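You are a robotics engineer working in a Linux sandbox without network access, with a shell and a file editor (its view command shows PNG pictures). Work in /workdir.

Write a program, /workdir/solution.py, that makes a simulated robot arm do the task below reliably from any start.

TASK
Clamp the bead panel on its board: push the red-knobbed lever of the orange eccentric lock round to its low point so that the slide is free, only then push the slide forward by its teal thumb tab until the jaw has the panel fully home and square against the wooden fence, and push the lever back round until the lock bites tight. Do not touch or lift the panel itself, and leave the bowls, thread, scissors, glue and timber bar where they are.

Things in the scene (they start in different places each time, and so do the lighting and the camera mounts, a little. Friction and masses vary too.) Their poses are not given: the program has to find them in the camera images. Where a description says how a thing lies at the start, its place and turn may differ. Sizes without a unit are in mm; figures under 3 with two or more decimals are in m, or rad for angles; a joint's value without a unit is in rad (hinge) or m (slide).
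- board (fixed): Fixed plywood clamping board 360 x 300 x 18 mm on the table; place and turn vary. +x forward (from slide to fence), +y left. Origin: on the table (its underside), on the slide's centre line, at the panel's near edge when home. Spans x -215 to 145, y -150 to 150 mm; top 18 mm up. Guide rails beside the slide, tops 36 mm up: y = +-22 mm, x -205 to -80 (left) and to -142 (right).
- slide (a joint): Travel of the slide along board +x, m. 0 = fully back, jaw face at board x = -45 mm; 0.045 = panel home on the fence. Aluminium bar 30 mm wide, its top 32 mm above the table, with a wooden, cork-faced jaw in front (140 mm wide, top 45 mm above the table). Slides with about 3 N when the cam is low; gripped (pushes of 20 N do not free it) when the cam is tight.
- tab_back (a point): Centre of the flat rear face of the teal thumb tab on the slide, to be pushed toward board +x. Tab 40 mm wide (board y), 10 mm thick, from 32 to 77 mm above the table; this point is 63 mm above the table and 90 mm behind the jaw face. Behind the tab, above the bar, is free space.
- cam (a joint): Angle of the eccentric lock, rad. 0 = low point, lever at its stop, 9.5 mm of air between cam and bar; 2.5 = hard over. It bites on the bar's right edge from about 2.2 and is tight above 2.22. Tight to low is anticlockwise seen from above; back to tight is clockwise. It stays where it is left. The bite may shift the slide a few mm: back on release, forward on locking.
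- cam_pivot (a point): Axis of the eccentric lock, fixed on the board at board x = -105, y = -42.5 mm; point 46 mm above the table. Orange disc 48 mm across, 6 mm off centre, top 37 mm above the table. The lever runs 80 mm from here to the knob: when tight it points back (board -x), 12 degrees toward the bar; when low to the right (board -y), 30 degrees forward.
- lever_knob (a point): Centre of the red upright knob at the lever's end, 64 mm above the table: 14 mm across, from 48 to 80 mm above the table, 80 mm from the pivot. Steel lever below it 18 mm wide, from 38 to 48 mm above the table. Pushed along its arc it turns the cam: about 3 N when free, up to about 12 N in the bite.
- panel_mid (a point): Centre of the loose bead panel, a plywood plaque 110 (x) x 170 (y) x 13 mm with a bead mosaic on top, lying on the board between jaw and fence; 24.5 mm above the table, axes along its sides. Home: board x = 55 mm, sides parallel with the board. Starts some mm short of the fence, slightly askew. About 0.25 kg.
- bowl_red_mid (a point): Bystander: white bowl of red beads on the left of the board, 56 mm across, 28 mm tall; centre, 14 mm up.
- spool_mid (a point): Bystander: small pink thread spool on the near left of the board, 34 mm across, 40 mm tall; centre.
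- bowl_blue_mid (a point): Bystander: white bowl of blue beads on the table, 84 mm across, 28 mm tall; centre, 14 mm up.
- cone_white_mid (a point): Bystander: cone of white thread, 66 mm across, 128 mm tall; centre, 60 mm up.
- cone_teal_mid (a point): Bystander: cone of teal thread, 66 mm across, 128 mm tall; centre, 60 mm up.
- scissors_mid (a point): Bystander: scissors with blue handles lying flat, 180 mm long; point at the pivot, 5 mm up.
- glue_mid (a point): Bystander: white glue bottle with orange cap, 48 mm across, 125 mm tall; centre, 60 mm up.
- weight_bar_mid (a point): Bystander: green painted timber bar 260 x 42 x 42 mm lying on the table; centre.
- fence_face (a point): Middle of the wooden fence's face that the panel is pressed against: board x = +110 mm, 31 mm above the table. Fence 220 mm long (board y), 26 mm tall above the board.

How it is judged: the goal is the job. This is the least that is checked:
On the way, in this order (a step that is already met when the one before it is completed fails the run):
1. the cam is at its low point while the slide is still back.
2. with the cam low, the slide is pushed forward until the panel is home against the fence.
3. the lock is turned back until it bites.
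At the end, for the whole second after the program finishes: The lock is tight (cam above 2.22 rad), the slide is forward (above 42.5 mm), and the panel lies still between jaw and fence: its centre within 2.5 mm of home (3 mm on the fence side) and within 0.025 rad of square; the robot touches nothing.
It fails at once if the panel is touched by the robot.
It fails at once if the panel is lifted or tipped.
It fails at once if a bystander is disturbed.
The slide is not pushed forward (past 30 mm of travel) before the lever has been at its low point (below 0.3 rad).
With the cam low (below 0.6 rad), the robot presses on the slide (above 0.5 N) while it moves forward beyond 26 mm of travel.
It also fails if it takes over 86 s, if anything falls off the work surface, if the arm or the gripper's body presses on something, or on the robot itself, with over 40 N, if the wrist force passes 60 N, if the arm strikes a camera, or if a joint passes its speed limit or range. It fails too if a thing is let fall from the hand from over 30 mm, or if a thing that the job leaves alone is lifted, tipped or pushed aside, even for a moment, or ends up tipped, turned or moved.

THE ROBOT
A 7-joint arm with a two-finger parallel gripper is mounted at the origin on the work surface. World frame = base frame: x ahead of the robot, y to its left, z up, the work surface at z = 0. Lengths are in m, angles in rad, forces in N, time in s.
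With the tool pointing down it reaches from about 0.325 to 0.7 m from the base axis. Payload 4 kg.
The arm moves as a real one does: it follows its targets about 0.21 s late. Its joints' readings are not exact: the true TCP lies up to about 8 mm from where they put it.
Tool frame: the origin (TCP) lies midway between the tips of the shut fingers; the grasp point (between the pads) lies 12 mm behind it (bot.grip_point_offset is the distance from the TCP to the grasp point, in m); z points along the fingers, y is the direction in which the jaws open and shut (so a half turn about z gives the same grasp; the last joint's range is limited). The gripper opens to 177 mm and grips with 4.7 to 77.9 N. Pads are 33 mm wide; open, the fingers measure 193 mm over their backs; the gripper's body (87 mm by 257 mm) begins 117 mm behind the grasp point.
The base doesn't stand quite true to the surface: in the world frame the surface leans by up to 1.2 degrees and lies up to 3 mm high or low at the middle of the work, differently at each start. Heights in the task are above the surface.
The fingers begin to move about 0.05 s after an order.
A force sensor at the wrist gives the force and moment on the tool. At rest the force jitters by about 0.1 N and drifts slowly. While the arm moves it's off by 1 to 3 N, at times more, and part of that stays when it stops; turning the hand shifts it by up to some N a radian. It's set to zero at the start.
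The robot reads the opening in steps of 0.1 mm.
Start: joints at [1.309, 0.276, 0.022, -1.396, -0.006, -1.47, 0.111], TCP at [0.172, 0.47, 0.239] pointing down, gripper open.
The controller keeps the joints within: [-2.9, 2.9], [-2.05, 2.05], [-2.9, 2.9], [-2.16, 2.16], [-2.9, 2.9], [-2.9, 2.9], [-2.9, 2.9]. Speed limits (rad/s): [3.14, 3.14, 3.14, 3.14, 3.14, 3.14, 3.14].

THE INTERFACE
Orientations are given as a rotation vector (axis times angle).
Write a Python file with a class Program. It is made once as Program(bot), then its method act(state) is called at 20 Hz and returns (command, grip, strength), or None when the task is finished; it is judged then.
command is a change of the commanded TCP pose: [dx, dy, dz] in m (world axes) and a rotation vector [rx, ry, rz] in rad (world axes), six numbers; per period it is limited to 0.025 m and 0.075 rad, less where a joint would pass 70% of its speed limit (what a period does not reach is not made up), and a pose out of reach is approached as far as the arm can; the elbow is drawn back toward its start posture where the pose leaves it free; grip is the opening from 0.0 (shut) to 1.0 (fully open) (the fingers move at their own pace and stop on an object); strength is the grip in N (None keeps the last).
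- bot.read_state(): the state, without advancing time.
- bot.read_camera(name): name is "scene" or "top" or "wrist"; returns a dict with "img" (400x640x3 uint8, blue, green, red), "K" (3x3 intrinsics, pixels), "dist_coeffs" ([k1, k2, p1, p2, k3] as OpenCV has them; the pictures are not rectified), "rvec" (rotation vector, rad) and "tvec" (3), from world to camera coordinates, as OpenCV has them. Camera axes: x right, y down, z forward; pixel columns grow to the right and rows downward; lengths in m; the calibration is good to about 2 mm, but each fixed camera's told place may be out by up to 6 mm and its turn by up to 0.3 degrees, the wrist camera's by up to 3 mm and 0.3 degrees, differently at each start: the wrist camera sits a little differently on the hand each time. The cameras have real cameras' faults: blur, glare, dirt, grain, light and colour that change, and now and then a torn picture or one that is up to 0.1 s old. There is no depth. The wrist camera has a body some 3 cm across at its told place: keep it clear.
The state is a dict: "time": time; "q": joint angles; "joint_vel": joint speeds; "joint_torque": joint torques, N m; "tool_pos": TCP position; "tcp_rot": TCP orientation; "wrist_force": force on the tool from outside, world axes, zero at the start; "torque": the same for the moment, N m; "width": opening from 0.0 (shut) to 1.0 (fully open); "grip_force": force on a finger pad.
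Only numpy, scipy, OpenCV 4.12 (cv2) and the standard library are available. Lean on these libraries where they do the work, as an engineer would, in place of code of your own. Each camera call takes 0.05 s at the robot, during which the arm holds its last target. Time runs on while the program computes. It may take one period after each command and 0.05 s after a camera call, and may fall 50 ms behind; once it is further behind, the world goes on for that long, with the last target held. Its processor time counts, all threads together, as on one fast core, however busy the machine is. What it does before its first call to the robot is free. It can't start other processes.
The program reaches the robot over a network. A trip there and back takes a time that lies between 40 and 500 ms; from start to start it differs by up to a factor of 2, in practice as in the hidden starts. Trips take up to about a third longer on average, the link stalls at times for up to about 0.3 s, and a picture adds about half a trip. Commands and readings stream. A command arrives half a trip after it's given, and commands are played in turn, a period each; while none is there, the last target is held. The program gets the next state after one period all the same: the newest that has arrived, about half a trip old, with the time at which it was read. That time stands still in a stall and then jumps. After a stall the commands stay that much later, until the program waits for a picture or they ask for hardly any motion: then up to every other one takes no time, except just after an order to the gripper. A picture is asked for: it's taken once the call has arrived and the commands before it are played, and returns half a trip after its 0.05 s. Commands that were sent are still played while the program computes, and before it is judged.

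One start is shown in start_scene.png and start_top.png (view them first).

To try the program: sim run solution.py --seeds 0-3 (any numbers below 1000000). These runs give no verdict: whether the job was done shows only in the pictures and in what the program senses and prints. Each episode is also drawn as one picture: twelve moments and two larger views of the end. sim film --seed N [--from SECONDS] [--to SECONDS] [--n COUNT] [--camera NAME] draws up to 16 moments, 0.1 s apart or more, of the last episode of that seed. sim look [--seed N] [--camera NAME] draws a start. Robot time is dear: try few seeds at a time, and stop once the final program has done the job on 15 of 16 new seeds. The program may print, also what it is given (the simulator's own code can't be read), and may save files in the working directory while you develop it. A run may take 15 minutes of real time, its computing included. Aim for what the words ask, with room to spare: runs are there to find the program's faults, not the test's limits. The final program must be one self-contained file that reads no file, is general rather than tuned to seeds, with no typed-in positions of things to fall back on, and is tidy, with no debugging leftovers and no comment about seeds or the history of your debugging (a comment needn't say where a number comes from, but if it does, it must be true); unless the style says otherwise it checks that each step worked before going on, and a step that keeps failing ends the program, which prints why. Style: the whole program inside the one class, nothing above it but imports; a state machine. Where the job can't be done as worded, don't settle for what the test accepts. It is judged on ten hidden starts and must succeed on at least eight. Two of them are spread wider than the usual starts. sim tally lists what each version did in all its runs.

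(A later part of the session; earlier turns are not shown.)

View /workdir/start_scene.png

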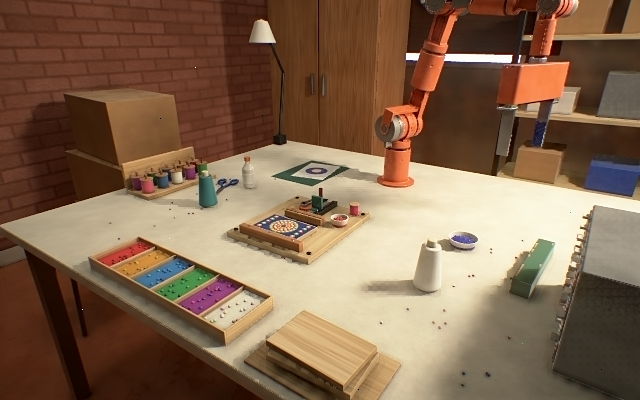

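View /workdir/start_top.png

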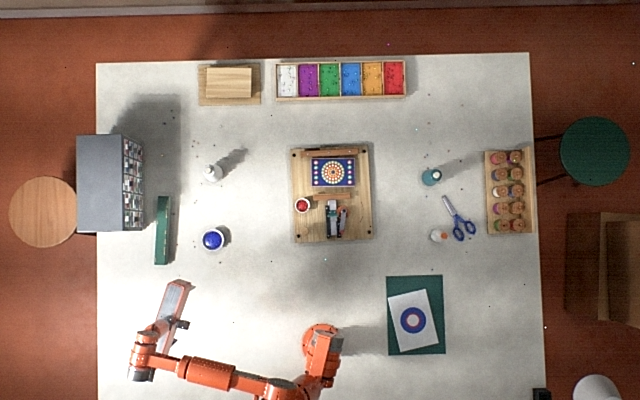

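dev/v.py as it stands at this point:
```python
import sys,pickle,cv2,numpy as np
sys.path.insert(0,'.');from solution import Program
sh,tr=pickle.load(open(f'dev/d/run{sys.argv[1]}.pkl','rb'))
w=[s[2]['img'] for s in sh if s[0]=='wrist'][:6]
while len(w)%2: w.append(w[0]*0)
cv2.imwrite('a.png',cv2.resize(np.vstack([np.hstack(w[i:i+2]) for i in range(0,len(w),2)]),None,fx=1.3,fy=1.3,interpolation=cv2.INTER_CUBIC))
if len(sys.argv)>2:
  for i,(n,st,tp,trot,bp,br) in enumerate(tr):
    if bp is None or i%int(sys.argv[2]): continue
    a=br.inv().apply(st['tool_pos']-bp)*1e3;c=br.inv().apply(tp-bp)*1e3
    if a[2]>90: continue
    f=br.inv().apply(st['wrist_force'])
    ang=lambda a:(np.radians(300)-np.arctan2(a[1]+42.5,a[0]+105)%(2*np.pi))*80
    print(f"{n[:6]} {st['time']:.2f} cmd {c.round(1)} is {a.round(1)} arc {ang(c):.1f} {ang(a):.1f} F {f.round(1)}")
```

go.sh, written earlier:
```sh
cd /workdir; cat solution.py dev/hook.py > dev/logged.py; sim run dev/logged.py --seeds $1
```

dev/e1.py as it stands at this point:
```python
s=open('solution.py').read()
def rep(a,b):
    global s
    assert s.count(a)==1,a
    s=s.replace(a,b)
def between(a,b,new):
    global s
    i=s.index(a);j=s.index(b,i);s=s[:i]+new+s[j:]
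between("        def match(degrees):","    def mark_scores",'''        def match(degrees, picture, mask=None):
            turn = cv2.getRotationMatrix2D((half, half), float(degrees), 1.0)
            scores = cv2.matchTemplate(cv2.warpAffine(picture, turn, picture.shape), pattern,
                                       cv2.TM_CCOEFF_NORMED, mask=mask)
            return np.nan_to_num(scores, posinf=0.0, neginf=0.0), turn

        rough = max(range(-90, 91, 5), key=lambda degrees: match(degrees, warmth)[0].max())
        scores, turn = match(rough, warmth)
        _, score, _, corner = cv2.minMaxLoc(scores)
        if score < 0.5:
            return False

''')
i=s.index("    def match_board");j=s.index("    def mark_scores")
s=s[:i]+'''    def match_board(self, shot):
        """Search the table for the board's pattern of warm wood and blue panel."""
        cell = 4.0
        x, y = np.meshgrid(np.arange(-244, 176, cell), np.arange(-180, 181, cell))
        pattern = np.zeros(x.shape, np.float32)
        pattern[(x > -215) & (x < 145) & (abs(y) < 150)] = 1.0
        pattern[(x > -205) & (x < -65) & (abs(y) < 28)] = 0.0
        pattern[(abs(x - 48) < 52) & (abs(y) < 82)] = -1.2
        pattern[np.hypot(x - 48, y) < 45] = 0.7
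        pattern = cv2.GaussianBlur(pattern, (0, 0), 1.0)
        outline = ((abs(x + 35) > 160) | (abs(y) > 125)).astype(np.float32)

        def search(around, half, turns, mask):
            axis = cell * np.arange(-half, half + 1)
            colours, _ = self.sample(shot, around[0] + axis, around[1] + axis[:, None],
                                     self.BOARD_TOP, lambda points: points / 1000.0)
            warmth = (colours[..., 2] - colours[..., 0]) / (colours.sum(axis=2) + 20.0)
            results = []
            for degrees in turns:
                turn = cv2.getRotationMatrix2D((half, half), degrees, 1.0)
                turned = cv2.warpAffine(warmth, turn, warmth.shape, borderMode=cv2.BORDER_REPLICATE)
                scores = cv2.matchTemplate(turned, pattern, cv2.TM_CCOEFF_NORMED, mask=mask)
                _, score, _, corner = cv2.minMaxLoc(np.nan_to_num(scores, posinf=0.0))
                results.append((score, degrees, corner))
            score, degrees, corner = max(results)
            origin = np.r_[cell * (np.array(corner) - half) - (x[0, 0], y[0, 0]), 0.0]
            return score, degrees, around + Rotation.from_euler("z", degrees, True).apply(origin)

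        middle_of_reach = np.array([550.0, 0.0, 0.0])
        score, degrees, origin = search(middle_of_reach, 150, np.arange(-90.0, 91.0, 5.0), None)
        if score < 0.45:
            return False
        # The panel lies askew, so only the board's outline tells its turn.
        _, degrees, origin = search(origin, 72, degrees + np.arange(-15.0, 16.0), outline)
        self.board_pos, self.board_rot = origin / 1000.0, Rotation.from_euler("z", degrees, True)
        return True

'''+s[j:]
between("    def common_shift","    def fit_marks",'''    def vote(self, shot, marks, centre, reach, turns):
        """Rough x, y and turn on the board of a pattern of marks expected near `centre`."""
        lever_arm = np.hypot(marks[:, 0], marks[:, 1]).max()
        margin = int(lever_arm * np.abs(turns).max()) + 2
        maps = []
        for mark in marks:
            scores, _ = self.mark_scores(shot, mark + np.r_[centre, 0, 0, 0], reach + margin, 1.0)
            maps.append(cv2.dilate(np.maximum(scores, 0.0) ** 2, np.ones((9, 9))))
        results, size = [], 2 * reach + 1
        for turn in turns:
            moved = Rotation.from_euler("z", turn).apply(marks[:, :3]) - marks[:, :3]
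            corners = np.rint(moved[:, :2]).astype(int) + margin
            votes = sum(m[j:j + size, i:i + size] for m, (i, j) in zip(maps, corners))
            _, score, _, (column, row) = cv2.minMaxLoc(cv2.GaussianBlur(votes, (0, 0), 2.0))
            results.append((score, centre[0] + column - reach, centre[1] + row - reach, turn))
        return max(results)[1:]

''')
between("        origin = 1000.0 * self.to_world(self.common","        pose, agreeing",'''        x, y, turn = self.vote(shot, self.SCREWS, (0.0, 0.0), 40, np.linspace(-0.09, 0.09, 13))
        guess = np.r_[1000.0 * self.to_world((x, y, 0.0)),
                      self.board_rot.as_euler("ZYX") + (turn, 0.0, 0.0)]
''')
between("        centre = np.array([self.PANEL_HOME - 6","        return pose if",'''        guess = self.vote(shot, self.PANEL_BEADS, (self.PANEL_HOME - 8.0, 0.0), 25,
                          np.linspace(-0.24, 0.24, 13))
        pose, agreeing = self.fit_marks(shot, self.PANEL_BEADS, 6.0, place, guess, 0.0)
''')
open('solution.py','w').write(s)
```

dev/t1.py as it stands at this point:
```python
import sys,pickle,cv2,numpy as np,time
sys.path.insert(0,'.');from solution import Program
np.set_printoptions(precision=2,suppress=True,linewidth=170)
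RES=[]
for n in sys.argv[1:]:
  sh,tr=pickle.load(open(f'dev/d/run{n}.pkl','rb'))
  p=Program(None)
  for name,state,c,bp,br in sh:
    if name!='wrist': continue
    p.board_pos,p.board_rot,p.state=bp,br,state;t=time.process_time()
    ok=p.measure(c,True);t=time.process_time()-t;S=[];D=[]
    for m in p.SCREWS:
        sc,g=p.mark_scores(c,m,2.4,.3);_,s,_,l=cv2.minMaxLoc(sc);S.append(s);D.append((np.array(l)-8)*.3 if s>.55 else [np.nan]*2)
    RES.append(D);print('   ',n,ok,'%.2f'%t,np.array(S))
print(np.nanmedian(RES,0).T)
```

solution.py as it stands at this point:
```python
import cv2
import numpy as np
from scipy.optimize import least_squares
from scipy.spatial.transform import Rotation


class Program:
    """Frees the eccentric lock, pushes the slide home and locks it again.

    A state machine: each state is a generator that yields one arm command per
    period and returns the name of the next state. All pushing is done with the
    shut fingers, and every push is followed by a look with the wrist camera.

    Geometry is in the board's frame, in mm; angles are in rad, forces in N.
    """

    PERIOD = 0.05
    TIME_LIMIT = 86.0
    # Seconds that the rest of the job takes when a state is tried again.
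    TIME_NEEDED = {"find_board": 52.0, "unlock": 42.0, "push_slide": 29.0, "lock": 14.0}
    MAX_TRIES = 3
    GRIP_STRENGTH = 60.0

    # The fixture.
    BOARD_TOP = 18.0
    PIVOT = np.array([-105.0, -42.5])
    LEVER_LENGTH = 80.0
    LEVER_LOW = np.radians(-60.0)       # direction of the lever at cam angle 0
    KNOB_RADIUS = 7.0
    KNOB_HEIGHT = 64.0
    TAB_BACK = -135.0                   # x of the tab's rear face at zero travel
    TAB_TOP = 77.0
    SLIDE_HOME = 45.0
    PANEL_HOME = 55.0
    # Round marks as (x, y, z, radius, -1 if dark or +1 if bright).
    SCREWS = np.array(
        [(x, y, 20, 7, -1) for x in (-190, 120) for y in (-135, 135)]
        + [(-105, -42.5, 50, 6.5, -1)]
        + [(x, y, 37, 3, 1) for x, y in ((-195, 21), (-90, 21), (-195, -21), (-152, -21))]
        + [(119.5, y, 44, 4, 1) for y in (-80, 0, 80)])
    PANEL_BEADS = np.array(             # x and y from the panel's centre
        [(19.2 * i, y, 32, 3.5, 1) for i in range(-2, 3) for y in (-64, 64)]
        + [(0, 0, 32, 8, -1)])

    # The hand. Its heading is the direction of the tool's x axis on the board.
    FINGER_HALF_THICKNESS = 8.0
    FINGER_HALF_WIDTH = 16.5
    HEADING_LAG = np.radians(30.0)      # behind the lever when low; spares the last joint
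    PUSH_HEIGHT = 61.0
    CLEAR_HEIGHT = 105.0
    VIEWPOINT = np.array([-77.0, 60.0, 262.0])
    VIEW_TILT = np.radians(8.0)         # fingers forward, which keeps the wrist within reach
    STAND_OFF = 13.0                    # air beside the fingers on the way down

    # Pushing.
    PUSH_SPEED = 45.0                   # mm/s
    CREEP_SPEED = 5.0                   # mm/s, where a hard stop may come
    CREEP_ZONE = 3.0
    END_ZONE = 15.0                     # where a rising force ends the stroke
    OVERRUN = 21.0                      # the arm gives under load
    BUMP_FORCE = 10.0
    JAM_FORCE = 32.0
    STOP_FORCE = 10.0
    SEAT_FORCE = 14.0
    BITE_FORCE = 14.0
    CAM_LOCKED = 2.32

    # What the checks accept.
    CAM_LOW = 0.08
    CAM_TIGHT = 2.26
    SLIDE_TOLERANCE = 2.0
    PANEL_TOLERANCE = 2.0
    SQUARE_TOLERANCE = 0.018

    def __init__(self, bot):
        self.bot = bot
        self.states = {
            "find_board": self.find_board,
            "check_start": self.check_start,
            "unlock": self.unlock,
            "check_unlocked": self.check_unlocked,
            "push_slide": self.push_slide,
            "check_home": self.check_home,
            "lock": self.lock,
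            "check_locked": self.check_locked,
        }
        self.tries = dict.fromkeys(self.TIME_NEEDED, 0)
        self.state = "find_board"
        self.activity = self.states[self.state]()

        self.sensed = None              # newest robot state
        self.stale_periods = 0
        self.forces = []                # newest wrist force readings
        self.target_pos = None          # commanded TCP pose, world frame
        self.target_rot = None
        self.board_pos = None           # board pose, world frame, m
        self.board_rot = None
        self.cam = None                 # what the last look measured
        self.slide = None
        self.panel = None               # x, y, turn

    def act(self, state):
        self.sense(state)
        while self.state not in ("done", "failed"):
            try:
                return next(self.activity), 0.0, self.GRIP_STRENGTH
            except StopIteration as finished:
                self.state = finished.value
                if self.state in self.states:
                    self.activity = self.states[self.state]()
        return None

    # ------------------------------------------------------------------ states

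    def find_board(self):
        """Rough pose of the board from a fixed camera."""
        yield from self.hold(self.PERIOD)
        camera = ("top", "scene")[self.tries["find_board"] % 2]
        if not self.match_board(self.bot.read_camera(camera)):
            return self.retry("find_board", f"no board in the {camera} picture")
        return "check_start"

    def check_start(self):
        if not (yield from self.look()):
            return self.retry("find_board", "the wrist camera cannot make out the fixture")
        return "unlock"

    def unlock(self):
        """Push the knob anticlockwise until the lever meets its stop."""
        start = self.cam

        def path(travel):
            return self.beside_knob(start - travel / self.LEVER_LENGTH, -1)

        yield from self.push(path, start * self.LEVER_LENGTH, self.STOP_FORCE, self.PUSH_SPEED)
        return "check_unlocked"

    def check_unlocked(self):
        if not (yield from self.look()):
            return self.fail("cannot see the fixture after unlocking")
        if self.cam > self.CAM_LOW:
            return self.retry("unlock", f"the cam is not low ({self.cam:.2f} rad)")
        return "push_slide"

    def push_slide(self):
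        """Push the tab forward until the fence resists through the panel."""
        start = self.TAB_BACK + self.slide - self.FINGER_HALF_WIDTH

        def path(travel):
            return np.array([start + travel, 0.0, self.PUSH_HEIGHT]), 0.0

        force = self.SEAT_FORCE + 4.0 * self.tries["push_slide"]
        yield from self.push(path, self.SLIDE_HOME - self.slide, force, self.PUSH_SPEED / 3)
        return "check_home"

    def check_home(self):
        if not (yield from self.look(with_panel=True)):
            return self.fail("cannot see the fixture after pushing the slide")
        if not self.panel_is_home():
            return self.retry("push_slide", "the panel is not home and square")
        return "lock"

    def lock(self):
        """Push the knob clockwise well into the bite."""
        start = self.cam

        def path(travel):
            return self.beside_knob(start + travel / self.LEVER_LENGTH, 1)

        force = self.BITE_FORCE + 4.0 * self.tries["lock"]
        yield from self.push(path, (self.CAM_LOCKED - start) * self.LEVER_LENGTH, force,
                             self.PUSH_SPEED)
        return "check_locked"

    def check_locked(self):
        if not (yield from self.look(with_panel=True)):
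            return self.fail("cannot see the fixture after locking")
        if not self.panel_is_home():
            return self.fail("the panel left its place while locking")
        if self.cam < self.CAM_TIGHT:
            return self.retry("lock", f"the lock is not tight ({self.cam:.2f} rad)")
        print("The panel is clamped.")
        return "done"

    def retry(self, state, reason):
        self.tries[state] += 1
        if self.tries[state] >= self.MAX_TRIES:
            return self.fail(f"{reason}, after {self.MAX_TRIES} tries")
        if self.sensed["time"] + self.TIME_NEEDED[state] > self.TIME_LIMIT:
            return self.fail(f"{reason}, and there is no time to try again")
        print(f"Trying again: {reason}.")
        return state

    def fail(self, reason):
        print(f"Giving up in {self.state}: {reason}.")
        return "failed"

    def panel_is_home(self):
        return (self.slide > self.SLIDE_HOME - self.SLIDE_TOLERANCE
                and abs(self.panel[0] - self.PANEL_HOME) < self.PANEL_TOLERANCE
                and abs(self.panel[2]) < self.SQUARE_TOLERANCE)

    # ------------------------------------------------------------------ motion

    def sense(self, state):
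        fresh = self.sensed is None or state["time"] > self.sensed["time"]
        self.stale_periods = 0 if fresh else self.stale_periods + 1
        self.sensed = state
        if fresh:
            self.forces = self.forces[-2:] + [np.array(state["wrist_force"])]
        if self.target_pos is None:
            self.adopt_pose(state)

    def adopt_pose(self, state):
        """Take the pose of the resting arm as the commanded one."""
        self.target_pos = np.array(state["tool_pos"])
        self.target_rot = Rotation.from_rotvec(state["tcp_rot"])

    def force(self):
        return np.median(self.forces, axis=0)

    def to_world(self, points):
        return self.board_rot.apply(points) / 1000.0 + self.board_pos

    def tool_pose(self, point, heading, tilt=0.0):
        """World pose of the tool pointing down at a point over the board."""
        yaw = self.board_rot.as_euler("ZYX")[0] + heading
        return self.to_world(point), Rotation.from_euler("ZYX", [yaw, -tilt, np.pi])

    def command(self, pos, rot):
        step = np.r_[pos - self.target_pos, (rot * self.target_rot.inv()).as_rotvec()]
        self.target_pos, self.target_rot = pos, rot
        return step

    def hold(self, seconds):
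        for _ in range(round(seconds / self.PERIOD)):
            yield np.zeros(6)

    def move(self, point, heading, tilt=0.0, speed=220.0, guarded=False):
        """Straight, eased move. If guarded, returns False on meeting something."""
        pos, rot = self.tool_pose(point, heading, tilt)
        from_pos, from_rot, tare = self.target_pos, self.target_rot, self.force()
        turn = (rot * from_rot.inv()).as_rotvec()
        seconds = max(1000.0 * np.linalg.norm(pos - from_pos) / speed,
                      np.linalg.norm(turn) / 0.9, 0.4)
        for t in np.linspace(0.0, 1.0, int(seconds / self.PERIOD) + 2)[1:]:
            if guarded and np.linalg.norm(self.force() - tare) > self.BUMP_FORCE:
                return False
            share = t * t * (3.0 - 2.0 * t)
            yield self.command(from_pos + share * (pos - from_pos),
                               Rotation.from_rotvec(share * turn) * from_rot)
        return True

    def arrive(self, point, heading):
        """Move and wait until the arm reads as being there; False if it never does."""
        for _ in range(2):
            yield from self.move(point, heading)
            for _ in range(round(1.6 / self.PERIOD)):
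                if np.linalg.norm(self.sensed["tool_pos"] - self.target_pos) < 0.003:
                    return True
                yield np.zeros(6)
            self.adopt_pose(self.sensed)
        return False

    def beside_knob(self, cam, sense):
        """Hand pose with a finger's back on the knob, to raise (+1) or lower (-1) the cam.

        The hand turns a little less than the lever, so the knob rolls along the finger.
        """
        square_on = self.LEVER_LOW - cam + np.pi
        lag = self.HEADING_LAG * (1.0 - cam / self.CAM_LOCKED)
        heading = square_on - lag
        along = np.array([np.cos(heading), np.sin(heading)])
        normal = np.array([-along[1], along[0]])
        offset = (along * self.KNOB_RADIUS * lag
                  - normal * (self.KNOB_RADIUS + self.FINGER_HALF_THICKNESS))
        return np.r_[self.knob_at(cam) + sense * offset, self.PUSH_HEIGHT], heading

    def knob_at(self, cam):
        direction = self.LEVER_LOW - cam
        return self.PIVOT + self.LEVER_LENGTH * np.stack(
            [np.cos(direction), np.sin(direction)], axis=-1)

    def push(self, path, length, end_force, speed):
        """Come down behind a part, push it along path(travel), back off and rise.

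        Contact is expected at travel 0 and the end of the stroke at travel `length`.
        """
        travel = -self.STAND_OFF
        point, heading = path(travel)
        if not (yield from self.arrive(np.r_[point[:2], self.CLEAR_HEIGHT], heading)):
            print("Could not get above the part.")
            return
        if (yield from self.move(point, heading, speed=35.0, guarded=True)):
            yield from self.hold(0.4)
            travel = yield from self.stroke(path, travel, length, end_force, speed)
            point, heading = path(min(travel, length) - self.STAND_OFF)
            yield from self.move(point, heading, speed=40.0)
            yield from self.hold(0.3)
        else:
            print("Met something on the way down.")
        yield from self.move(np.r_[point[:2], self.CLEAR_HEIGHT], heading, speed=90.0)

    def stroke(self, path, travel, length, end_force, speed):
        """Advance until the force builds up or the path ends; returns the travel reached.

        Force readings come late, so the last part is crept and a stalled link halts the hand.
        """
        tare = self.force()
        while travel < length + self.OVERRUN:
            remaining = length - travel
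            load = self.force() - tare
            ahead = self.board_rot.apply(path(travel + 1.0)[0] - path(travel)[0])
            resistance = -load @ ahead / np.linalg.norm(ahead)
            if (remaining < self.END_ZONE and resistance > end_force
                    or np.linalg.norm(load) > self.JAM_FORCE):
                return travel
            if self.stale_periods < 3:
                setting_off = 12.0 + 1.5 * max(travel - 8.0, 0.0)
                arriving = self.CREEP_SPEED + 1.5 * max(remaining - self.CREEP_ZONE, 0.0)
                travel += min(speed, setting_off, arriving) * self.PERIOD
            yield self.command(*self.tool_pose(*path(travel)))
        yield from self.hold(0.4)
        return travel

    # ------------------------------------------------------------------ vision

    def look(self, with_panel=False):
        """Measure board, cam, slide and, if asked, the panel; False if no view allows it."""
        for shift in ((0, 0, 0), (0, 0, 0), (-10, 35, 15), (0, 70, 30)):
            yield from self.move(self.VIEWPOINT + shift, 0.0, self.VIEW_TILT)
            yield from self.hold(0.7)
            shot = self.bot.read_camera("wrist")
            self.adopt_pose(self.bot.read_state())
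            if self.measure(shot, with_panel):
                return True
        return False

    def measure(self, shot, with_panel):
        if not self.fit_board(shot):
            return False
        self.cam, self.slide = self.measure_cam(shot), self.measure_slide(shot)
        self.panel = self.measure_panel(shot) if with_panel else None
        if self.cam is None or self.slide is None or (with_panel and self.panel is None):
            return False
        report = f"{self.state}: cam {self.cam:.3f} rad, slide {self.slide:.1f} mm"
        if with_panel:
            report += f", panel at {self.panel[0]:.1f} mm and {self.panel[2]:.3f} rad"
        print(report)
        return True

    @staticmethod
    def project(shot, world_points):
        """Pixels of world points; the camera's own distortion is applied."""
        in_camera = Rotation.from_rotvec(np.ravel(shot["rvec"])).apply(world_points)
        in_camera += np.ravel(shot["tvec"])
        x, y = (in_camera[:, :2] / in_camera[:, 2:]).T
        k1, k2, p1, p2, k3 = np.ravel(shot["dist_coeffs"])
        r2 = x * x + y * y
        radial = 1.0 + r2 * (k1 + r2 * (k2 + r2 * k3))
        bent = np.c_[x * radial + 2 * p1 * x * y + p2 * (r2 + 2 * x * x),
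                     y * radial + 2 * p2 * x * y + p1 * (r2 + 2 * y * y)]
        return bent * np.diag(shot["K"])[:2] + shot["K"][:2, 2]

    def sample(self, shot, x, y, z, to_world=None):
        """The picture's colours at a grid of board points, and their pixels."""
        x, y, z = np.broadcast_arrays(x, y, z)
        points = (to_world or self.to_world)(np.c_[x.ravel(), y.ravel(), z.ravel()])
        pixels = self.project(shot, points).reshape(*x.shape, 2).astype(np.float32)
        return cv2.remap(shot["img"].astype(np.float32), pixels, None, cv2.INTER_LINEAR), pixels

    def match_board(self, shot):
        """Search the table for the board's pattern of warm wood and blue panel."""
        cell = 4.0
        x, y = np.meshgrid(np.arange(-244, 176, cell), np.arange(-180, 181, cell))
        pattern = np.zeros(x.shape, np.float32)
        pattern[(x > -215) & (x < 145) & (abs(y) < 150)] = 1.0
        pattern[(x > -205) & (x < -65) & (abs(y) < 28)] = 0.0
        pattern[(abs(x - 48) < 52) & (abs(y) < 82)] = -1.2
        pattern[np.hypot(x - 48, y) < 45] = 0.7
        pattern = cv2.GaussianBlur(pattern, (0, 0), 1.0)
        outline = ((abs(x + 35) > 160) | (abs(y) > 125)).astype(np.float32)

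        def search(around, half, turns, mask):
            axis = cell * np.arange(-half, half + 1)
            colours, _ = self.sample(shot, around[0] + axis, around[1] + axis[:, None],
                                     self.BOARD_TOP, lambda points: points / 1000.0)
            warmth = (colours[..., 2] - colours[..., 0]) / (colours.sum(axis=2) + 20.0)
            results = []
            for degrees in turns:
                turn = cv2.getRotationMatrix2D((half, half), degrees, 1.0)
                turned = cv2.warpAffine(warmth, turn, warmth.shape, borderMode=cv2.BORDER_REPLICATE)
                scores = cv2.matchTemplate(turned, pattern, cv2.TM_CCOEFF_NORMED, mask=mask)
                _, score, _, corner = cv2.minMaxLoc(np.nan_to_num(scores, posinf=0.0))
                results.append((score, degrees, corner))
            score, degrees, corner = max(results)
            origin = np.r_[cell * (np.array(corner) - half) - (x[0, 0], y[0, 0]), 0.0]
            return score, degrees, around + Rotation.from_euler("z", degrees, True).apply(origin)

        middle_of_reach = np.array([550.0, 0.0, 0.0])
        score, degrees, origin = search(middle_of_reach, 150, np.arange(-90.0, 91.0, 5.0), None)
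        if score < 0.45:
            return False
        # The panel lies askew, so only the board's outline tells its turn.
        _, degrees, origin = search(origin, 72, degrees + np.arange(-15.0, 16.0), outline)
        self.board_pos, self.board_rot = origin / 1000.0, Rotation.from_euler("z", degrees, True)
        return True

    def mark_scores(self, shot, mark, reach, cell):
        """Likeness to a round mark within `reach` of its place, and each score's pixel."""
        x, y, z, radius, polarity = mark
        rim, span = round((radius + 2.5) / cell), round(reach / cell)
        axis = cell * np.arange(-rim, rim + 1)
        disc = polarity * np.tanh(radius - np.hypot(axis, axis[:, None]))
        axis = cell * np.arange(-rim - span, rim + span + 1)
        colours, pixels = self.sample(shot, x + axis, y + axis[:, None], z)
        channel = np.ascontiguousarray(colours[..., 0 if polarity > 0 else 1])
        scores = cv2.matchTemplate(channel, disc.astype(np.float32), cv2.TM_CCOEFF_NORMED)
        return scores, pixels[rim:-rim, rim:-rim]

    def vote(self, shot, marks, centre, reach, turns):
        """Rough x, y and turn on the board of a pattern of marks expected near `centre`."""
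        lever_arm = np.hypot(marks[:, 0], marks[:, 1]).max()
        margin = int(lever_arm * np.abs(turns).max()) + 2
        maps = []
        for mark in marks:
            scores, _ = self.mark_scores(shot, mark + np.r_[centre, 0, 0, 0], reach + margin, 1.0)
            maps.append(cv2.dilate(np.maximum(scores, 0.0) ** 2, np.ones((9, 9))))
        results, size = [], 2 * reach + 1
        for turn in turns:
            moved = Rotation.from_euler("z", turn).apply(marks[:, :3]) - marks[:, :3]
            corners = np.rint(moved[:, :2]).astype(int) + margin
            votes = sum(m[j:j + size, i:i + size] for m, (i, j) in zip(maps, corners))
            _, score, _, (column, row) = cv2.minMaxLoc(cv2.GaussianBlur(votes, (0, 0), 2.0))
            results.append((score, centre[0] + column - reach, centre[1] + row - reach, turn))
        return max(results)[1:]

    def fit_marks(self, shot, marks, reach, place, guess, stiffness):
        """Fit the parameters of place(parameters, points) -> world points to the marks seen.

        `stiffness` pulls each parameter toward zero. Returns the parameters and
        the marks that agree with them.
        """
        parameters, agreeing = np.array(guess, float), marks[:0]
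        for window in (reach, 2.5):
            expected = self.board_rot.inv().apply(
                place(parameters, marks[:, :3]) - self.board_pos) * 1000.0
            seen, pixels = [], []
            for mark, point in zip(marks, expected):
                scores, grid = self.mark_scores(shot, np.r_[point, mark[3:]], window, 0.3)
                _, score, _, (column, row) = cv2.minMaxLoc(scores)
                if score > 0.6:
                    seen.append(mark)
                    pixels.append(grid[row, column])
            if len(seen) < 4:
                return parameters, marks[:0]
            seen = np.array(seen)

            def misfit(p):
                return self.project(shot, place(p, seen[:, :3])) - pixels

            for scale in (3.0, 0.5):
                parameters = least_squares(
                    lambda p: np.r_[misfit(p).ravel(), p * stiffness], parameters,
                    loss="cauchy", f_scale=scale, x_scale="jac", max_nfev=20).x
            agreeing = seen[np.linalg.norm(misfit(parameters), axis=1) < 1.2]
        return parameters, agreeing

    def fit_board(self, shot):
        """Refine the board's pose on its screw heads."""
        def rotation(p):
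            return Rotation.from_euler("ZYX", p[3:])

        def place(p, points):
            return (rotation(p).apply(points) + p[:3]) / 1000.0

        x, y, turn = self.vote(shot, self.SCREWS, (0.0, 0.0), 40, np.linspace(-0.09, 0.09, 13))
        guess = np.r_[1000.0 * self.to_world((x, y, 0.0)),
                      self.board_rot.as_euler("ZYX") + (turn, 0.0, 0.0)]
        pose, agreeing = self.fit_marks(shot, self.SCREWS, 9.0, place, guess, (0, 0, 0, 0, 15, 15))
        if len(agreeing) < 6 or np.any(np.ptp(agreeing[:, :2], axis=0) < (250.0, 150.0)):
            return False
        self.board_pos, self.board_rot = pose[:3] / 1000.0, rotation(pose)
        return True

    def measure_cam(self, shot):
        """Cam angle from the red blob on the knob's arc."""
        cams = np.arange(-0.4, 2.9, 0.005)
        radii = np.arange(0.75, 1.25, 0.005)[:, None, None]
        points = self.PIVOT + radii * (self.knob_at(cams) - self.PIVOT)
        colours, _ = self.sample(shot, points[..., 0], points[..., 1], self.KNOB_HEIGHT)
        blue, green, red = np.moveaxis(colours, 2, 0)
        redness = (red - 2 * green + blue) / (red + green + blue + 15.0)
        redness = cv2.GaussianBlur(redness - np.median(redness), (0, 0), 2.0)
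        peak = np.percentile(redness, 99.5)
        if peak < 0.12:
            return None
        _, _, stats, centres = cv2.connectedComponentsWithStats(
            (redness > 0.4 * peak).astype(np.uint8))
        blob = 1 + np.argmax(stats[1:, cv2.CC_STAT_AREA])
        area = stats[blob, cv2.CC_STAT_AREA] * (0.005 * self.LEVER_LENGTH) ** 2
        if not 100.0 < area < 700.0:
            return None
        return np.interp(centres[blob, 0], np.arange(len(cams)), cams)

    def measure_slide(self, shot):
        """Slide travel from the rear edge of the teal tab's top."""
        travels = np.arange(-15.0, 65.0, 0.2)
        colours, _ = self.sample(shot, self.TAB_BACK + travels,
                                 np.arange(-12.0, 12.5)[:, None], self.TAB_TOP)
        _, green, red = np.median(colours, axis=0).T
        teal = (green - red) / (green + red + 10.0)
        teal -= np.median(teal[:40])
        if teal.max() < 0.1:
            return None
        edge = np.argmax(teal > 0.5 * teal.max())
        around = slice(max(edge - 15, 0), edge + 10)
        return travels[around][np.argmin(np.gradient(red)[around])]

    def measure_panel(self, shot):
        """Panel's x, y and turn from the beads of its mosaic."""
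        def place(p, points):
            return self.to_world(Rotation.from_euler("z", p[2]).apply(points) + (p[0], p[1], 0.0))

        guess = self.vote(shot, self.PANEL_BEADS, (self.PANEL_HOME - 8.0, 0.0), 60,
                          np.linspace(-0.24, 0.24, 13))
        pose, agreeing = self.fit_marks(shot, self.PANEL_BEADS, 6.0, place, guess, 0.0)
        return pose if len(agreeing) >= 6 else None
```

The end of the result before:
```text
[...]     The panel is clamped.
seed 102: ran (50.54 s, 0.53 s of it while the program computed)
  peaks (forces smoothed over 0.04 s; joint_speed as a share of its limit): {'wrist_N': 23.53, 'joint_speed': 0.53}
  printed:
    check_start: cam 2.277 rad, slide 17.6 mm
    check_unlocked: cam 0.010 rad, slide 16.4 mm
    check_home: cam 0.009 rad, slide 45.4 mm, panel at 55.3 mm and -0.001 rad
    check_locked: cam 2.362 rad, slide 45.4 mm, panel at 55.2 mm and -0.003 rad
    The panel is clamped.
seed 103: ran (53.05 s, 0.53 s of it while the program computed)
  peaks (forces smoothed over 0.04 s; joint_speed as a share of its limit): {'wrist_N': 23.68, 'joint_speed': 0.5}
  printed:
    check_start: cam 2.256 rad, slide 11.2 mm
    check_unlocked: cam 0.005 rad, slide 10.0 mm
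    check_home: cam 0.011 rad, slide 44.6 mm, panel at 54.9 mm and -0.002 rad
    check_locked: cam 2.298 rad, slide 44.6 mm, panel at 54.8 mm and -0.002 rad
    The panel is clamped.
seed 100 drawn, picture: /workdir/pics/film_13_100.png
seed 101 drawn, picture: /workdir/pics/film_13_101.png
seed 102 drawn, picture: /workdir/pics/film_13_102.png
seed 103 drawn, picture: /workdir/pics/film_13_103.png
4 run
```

```bash
cd /workdir; sh dev/go.sh 100; python3 dev/t1.py 9 2>/dev/null; python3 dev/v.py 9
```

View /workdir/a.png

```text
seed 100: ran (38.76 s, 0.7 s of it while the program computed)
  peaks (forces smoothed over 0.04 s; joint_speed as a share of its limit): {'wrist_N': 23.26, 'joint_speed': 0.52}
  printed:
    check_start: cam 2.273 rad, slide 18.8 mm
       t=3.3 True [ 0.5965  0.0874 -0.004 ] [-15.89   1.28  -0.77] fed (10,)
       stroke end-length 12.6
    check_unlocked: cam 0.009 rad, slide 17.0 mm
       t=20.4 True [ 0.5963  0.0874 -0.0039] [-15.89   1.38  -0.65] fed (10, 10)
       stroke end-length 10.4
       t=32.5 False [ 0.5963  0.0873 -0.0041] [-15.82   1.27  -0.55] fed (10, 11)
       t=34.0 False [ 0.5963  0.0872 -0.004 ] [-15.79   1.22  -0.44] fed (10, 11)
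       t=35.5 False [ 0.5957  0.0872 -0.0039] [-15.77   1.05  -0.43] fed (11, 11)
       t=37.0 False [ 0.5953  0.0874 -0.0039] [-15.84   1.2   -0.46] fed (11, 11)
    Giving up in check_home: cannot see the fixture after pushing the slide.
    log 9
seed 100 drawn, picture: /workdir/pics/film_14_100.png
1 run
check_start: cam 2.273 rad, slide 18.8 mm, panel at 47.7 mm and 0.039 rad
    9 True 0.39 [0.97 0.51 0.97 0.95 0.84 0.91 0.94 0.54 0.79 0.97 0.98 0.95]
check_unlocked: cam 0.009 rad, slide 17.0 mm, panel at 47.6 mm and 0.038 rad
    9 True 0.35 [0.97 0.33 0.96 0.97 0.86 0.93 0.89 0.8  0.87 0.93 0.98 0.94]
    9 False 0.33 [0.96 0.34 0.96 0.97 0.91 0.92 0.57 0.84 0.9  0.94 0.94 0.95]
    9 False 0.24 [0.97 0.33 0.96 0.96 0.9  0.96 0.58 0.79 0.91 0.95 0.95 0.96]
    9 False 0.29 [0.95 0.2  0.96 0.98 0.92 0.92 0.63 0.86 0.87 0.93 0.97 0.96]
    9 False 0.38 [0.96 0.36 0.96 0.97 0.93 0.91 0.7  0.8  0.91 0.93 0.94 0.96]
[[ 0.9    nan  0.3   0.3   0.6  -0.15 -0.6   0.   -0.3   0.    0.   -0.15]
 [-0.15   nan  0.   -0.6  -0.9   0.75  0.75  0.    0.    0.    0.    0.  ]]
```

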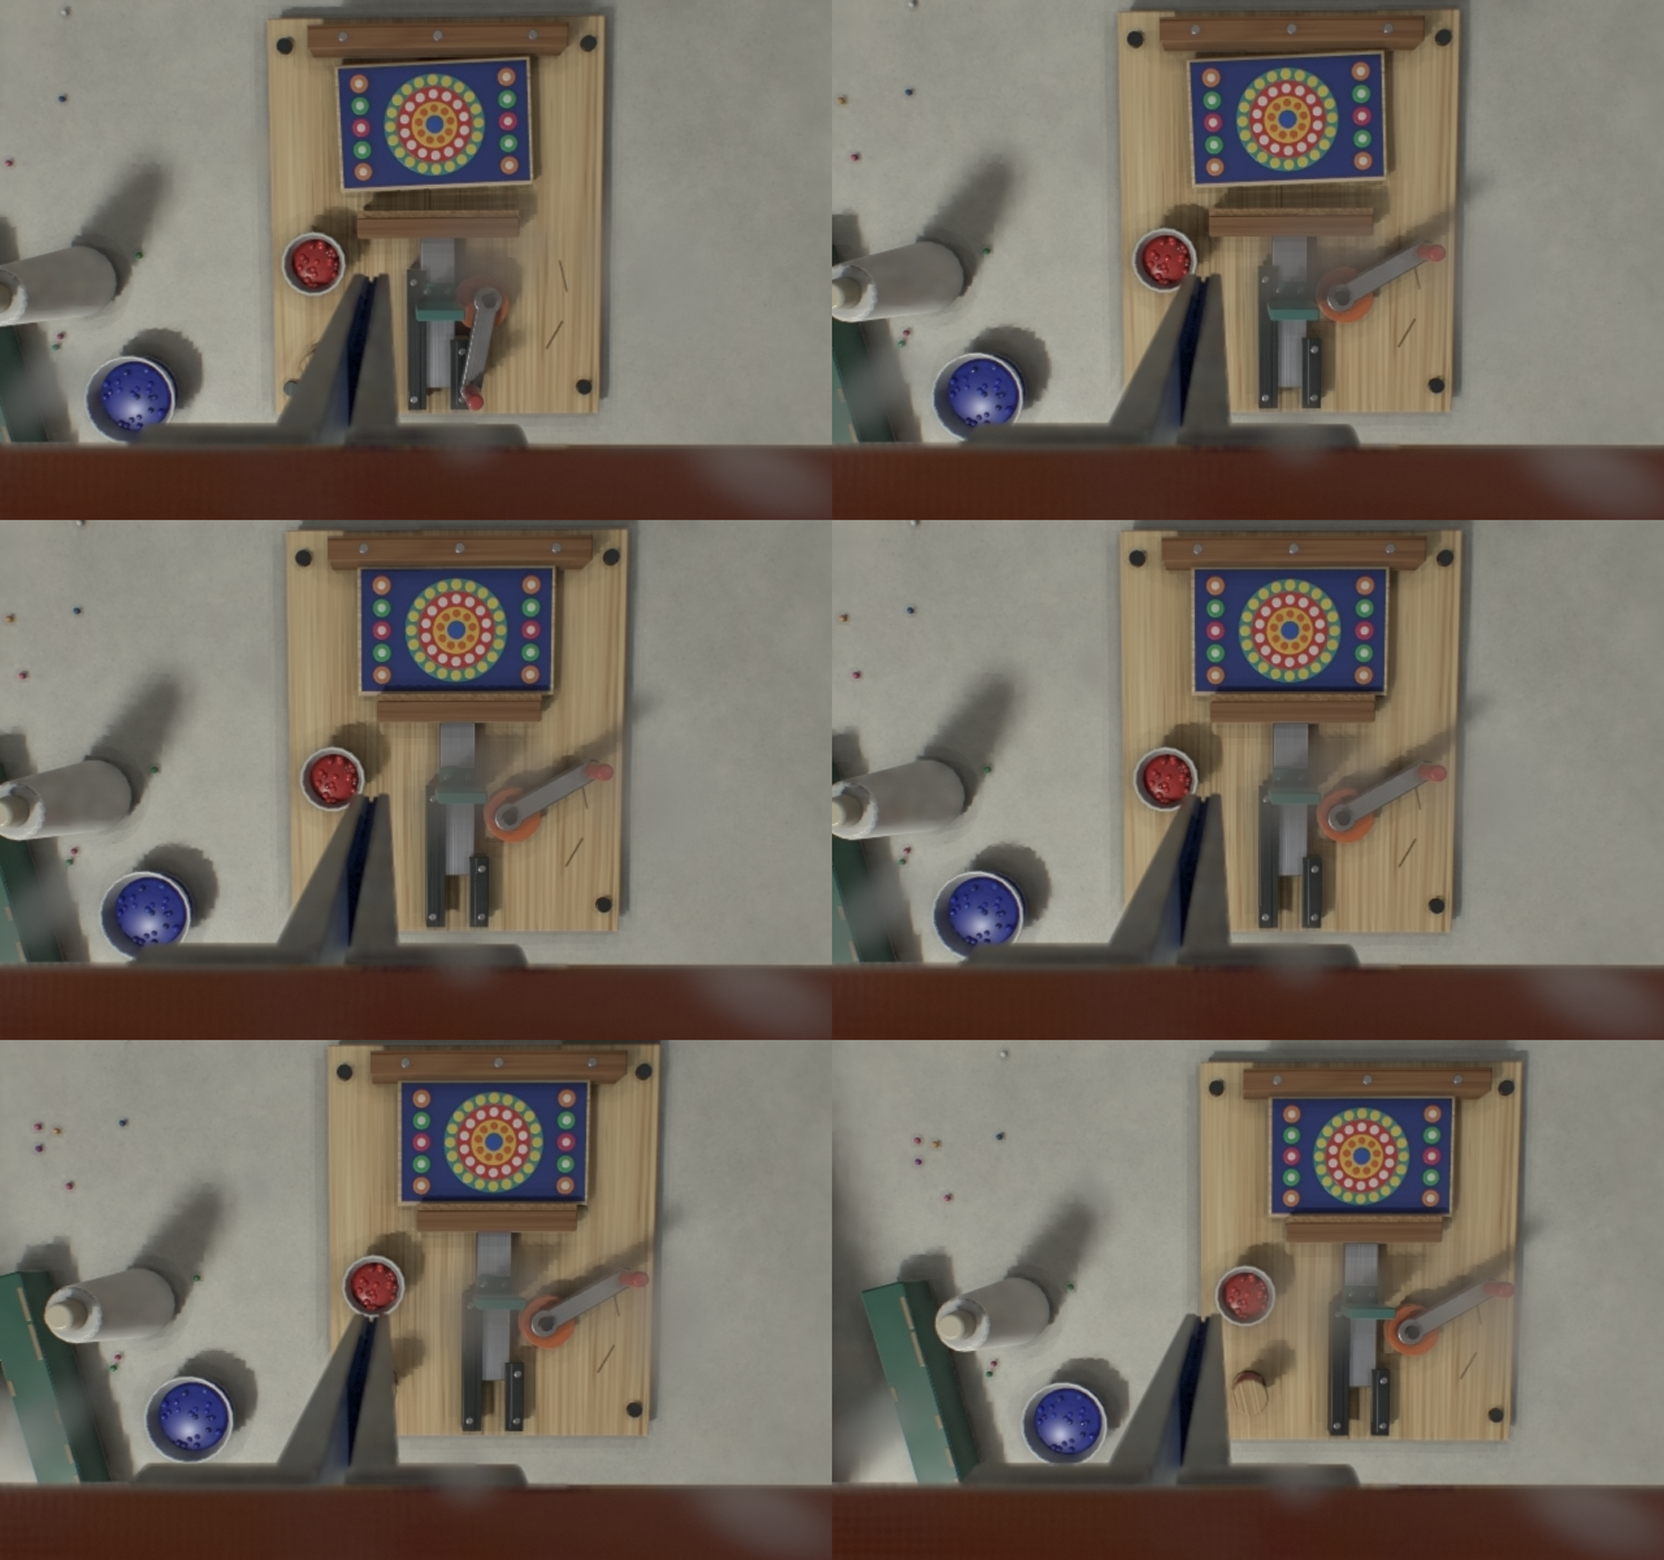

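```bash
cd /workdir; cat > dev/e6.py <<'E'
exec(open('dev/e1.py').read().split('between("        def match')[0])
rep("for shift in ((0, 0, 0), (0, 0, 0), (-10, 35, 15), (0, 70, 30)):\n            yield from self.move(self.VIEWPOINT + shift,","for viewpoint in self.VIEWPOINTS:\n            yield from self.move(viewpoint,")
rep("    VIEWPOINT = np.array([-77.0, 60.0, 262.0])\n","""    # Tried in turn; each puts the fixture behind a different part of the lens.
    VIEWPOINTS = ((-77, 60, 262), (-77, 150, 280), (-87, -130, 290), (-110, 90, 350), (-72, 50, 255))
""")
rep("(-110, 90, 350), (-72, 50, 255))","(-110, 90, 350))")
between("    def measure_cam","    def measure_panel",'''    def measure_cam(self, shot):
        """Cam angle from the reddest blob on the knob's arc."""
        cell = 0.4
        cams = np.arange(-0.3, 2.7, cell / self.LEVER_LENGTH)
        radii = 1.0 + np.arange(-50, 51)[:, None, None] * cell / self.LEVER_LENGTH
        points = self.PIVOT + radii * (self.knob_at(cams) - self.PIVOT)
        colours, _ = self.sample(shot, points[..., 0], points[..., 1], self.KNOB_HEIGHT)
        blue, green, red = np.moveaxis(cv2.GaussianBlur(colours, (0, 0), 1.2 / cell), 2, 0)
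        redness = np.log((red + 5.0) * (blue + 5.0) / (green + 5.0) ** 2)
        on_arc = cv2.blur(redness, (20, 20))[50]
        column = np.argmax(on_arc)
        elsewhere = on_arc[abs(cams - cams[column]) > 0.25]
        level = np.percentile(elsewhere, 75)
        contrast = on_arc[column] - level
        if contrast < max(0.08, 1.8 * (elsewhere.max() - level)):
            return None
        _, labels, stats, centres = cv2.connectedComponentsWithStats(
            (redness > level + 0.45 * contrast).astype(np.uint8))
        blob = labels[50, column]
        if not 80.0 < stats[blob, cv2.CC_STAT_AREA] * cell ** 2 < 600.0:
            return None
        return np.interp(centres[blob, 0], np.arange(len(cams)), cams)

    def measure_slide(self, shot):
        """Slide travel from where the grey bar meets the rear edge of the teal tab's top."""
        cell = 0.2
        travels = np.arange(-15.0, 62.0, cell)
        colours, _ = self.sample(shot, self.TAB_BACK + travels,
                                 np.arange(-10.0, 10.5)[:, None], self.TAB_TOP)
        _, green, red = colours.mean(axis=0).T
        teal = np.log((green + 5.0) / (red + 5.0))
        teal = np.maximum(teal - np.percentile(teal, 35), 0.0)
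        rise = gaussian_filter1d(teal, 1.5 / cell, order=1)
        edge = np.argmax(rise > 0.5 * rise.max())
        edge += np.argmax(rise[edge:edge + round(4.0 / cell)])
        if teal[edge:edge + round(10.0 / cell)].mean() < 0.06:
            return None
        return travels[edge]

''')
rep("from scipy.optimize","from scipy.ndimage import gaussian_filter1d\nfrom scipy.optimize")
open('solution.py','w').write(s)
E
python3 dev/e6.py
cat > dev/t2.py <<'E'
import sys,pickle,cv2,numpy as np,io,contextlib
sys.path.insert(0,'.');from solution import Program
rng=np.random.default_rng(0);cv2.setNumThreads(1)
Y,X=np.mgrid[:400,:640];E=[];fails=0;N=0
for n in sys.argv[1:]:
  sh,tr=pickle.load(open(f'dev/d/run{n}.pkl','rb'));p=Program(None)
  for name,state,c,bp,br in sh:
    if name!='wrist': continue
    p.board_pos,p.board_rot,p.state=bp,br,f'{n} {state}'
    if not p.measure(c,True): print(n,state,'FAIL',p.cam,p.slide);continue
    ref=np.r_[p.cam,p.slide,p.panel[0],p.panel[2],p.board_pos*1e3]
    for k in range(5):
        im=c['img'].astype('f')*rng.uniform(.85,1.15,3);m=im[:330].mean()
        for j in range(3):
            a=rng.uniform(.4,.8)*np.exp(-(((X-rng.uniform(300,470))/rng.uniform(15,60))**2+((Y-rng.uniform(150,320))/rng.uniform(15,60))**2))[...,None];im=im*(1-a)+a*m*rng.uniform(.6,1.3)
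        im=cv2.GaussianBlur(im,(0,0),rng.uniform(.3,.9))*rng.uniform(.6,1.3)+rng.normal(0,2,im.shape)
        p.board_pos,p.board_rot=bp,br;N+=1;p.cam=p.slide=p.panel=0
        with contextlib.redirect_stdout(io.StringIO()): ok=p.measure(dict(c,img=np.clip(im,0,255).astype('uint8')),True)
        if ok: E.append(np.r_[p.cam,p.slide,p.panel[0],p.panel[2],p.board_pos*1e3]-ref)
        else: fails+=1;print('     rej',p.cam,p.slide)
np.set_printoptions(precision=3,suppress=True);print(N,fails,np.percentile(np.abs(E),[50,95,99,100],axis=0))
E
python3 dev/t2.py 1 2 3 4 5 6 7 8 9
```

```text
1 check_start: cam 2.277 rad, slide 8.8 mm, panel at 33.6 mm and -0.128 rad
1 check_unlocked: cam 0.002 rad, slide 7.6 mm, panel at 33.6 mm and -0.130 rad
1 check_home: cam 0.006 rad, slide 44.0 mm, panel at 54.2 mm and 0.003 rad
1 check_locked: cam 2.327 rad, slide 44.4 mm, panel at 54.4 mm and 0.003 rad
     rej 0 0
     rej 0 0
1 check_locked FAIL 0 0
1 check_locked: cam 2.325 rad, slide 45.0 mm, panel at 55.1 mm and 0.002 rad
     rej None 45.59999999999978
1 check_locked: cam 2.323 rad, slide 44.8 mm, panel at 54.5 mm and 0.004 rad
2 check_start: cam 2.263 rad, slide 9.6 mm, panel at 47.6 mm and -0.014 rad
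2 check_unlocked: cam 0.005 rad, slide 8.6 mm, panel at 47.9 mm and -0.018 rad
2 check_home: cam 0.005 rad, slide 46.2 mm, panel at 54.9 mm and -0.002 rad
2 check_locked: cam 2.298 rad, slide 46.4 mm, panel at 55.0 mm and -0.002 rad
     rej 2.2992827586206923 None
3 check_start: cam 2.290 rad, slide 12.8 mm, panel at 41.0 mm and -0.042 rad
3 check_unlocked: cam 0.003 rad, slide 11.2 mm, panel at 41.1 mm and -0.042 rad
3 check_home: cam 0.003 rad, slide 45.4 mm, panel at 54.8 mm and -0.001 rad
     rej None 45.59999999999978
3 check_locked: cam 2.345 rad, slide 45.2 mm, panel at 54.7 mm and -0.002 rad
4 check_start: cam 2.306 rad, slide 18.8 mm, panel at 45.1 mm and -0.032 rad
     rej None 18.99999999999988
4 check_unlocked: cam -0.002 rad, slide 17.2 mm, panel at 45.2 mm and -0.032 rad
4 check_home: cam 0.002 rad, slide 46.0 mm, panel at 54.8 mm and -0.003 rad
4 check_locked: cam 2.402 rad, slide 45.6 mm, panel at 54.7 mm and -0.004 rad
5 check_start: cam 2.299 rad, slide 10.2 mm, panel at 44.5 mm and 0.028 rad
     rej None 9.399999999999913
5 check_unlocked: cam 0.005 rad, slide 8.4 mm, panel at 44.5 mm and 0.028 rad
5 check_home: cam 0.005 rad, slide 45.6 mm, panel at 54.8 mm and -0.003 rad
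5 check_locked: cam 2.383 rad, slide 45.2 mm, panel at 54.8 mm and -0.003 rad
6 check_start: cam 2.288 rad, slide 11.4 mm, panel at 30.1 mm and -0.008 rad
6 check_unlocked: cam 0.005 rad, slide 9.8 mm, panel at 30.2 mm and -0.008 rad
6 check_home: cam 0.006 rad, slide 44.8 mm, panel at 54.9 mm and -0.000 rad
     rej None 44.799999999999784
6 check_locked: cam 2.300 rad, slide 44.6 mm, panel at 54.7 mm and -0.001 rad
     rej None 44.59999999999979
7 check_start: cam 2.290 rad, slide 18.4 mm, panel at 43.1 mm and 0.028 rad
7 check_unlocked: cam 0.006 rad, slide 16.6 mm, panel at 43.2 mm and 0.026 rad
     rej None 16.39999999999989
7 check_home: cam 0.004 rad, slide 45.4 mm, panel at 55.0 mm and -0.002 rad
7 check_locked: cam 2.300 rad, slide 45.0 mm, panel at 54.8 mm and -0.003 rad
8 check_start: cam 2.282 rad, slide 11.6 mm, panel at 47.3 mm and -0.011 rad
8 check_unlocked: cam 0.006 rad, slide 10.0 mm, panel at 47.2 mm and -0.013 rad
8 check_home: cam 0.006 rad, slide 46.2 mm, panel at 55.2 mm and -0.002 rad
8 check_locked: cam 2.380 rad, slide 45.8 mm, panel at 55.0 mm and -0.002 rad
     rej None 45.99999999999979
     rej 2.3767747641509462 None
9 check_start: cam 2.276 rad, slide 18.4 mm, panel at 47.7 mm and 0.039 rad
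9 check_unlocked: cam 0.008 rad, slide 16.8 mm, panel at 47.6 mm and 0.038 rad
     rej None 16.799999999999887
     rej None 16.39999999999989
     rej None 16.999999999999886
9 check_home: cam 0.005 rad, slide 45.0 mm, panel at 54.9 mm and 0.000 rad
9 check_home: cam 0.006 rad, slide 45.0 mm, panel at 54.9 mm and -0.000 rad
     rej None 44.39999999999979
     rej 0.010646551724138222 None
     rej 0.007462814645309202 None
9 check_home: cam 0.003 rad, slide 45.4 mm, panel at 55.0 mm and 0.000 rad
     rej 0.0038444320089538278 None
     rej 0.0012893081761008974 None
9 check_home: cam 0.005 rad, slide 45.2 mm, panel at 54.9 mm and 0.000 rad
200 20 [[ 0.003  0.2    0.066  0.001  0.042  0.06   0.13 ]
 [ 0.014  0.8    0.25   0.002  0.15   0.204  0.534]
 [ 0.025  1.62   0.289  0.002  0.169  0.326  0.723]
 [ 0.06  51.8    0.317  0.002  0.184  0.464  0.819]]
```

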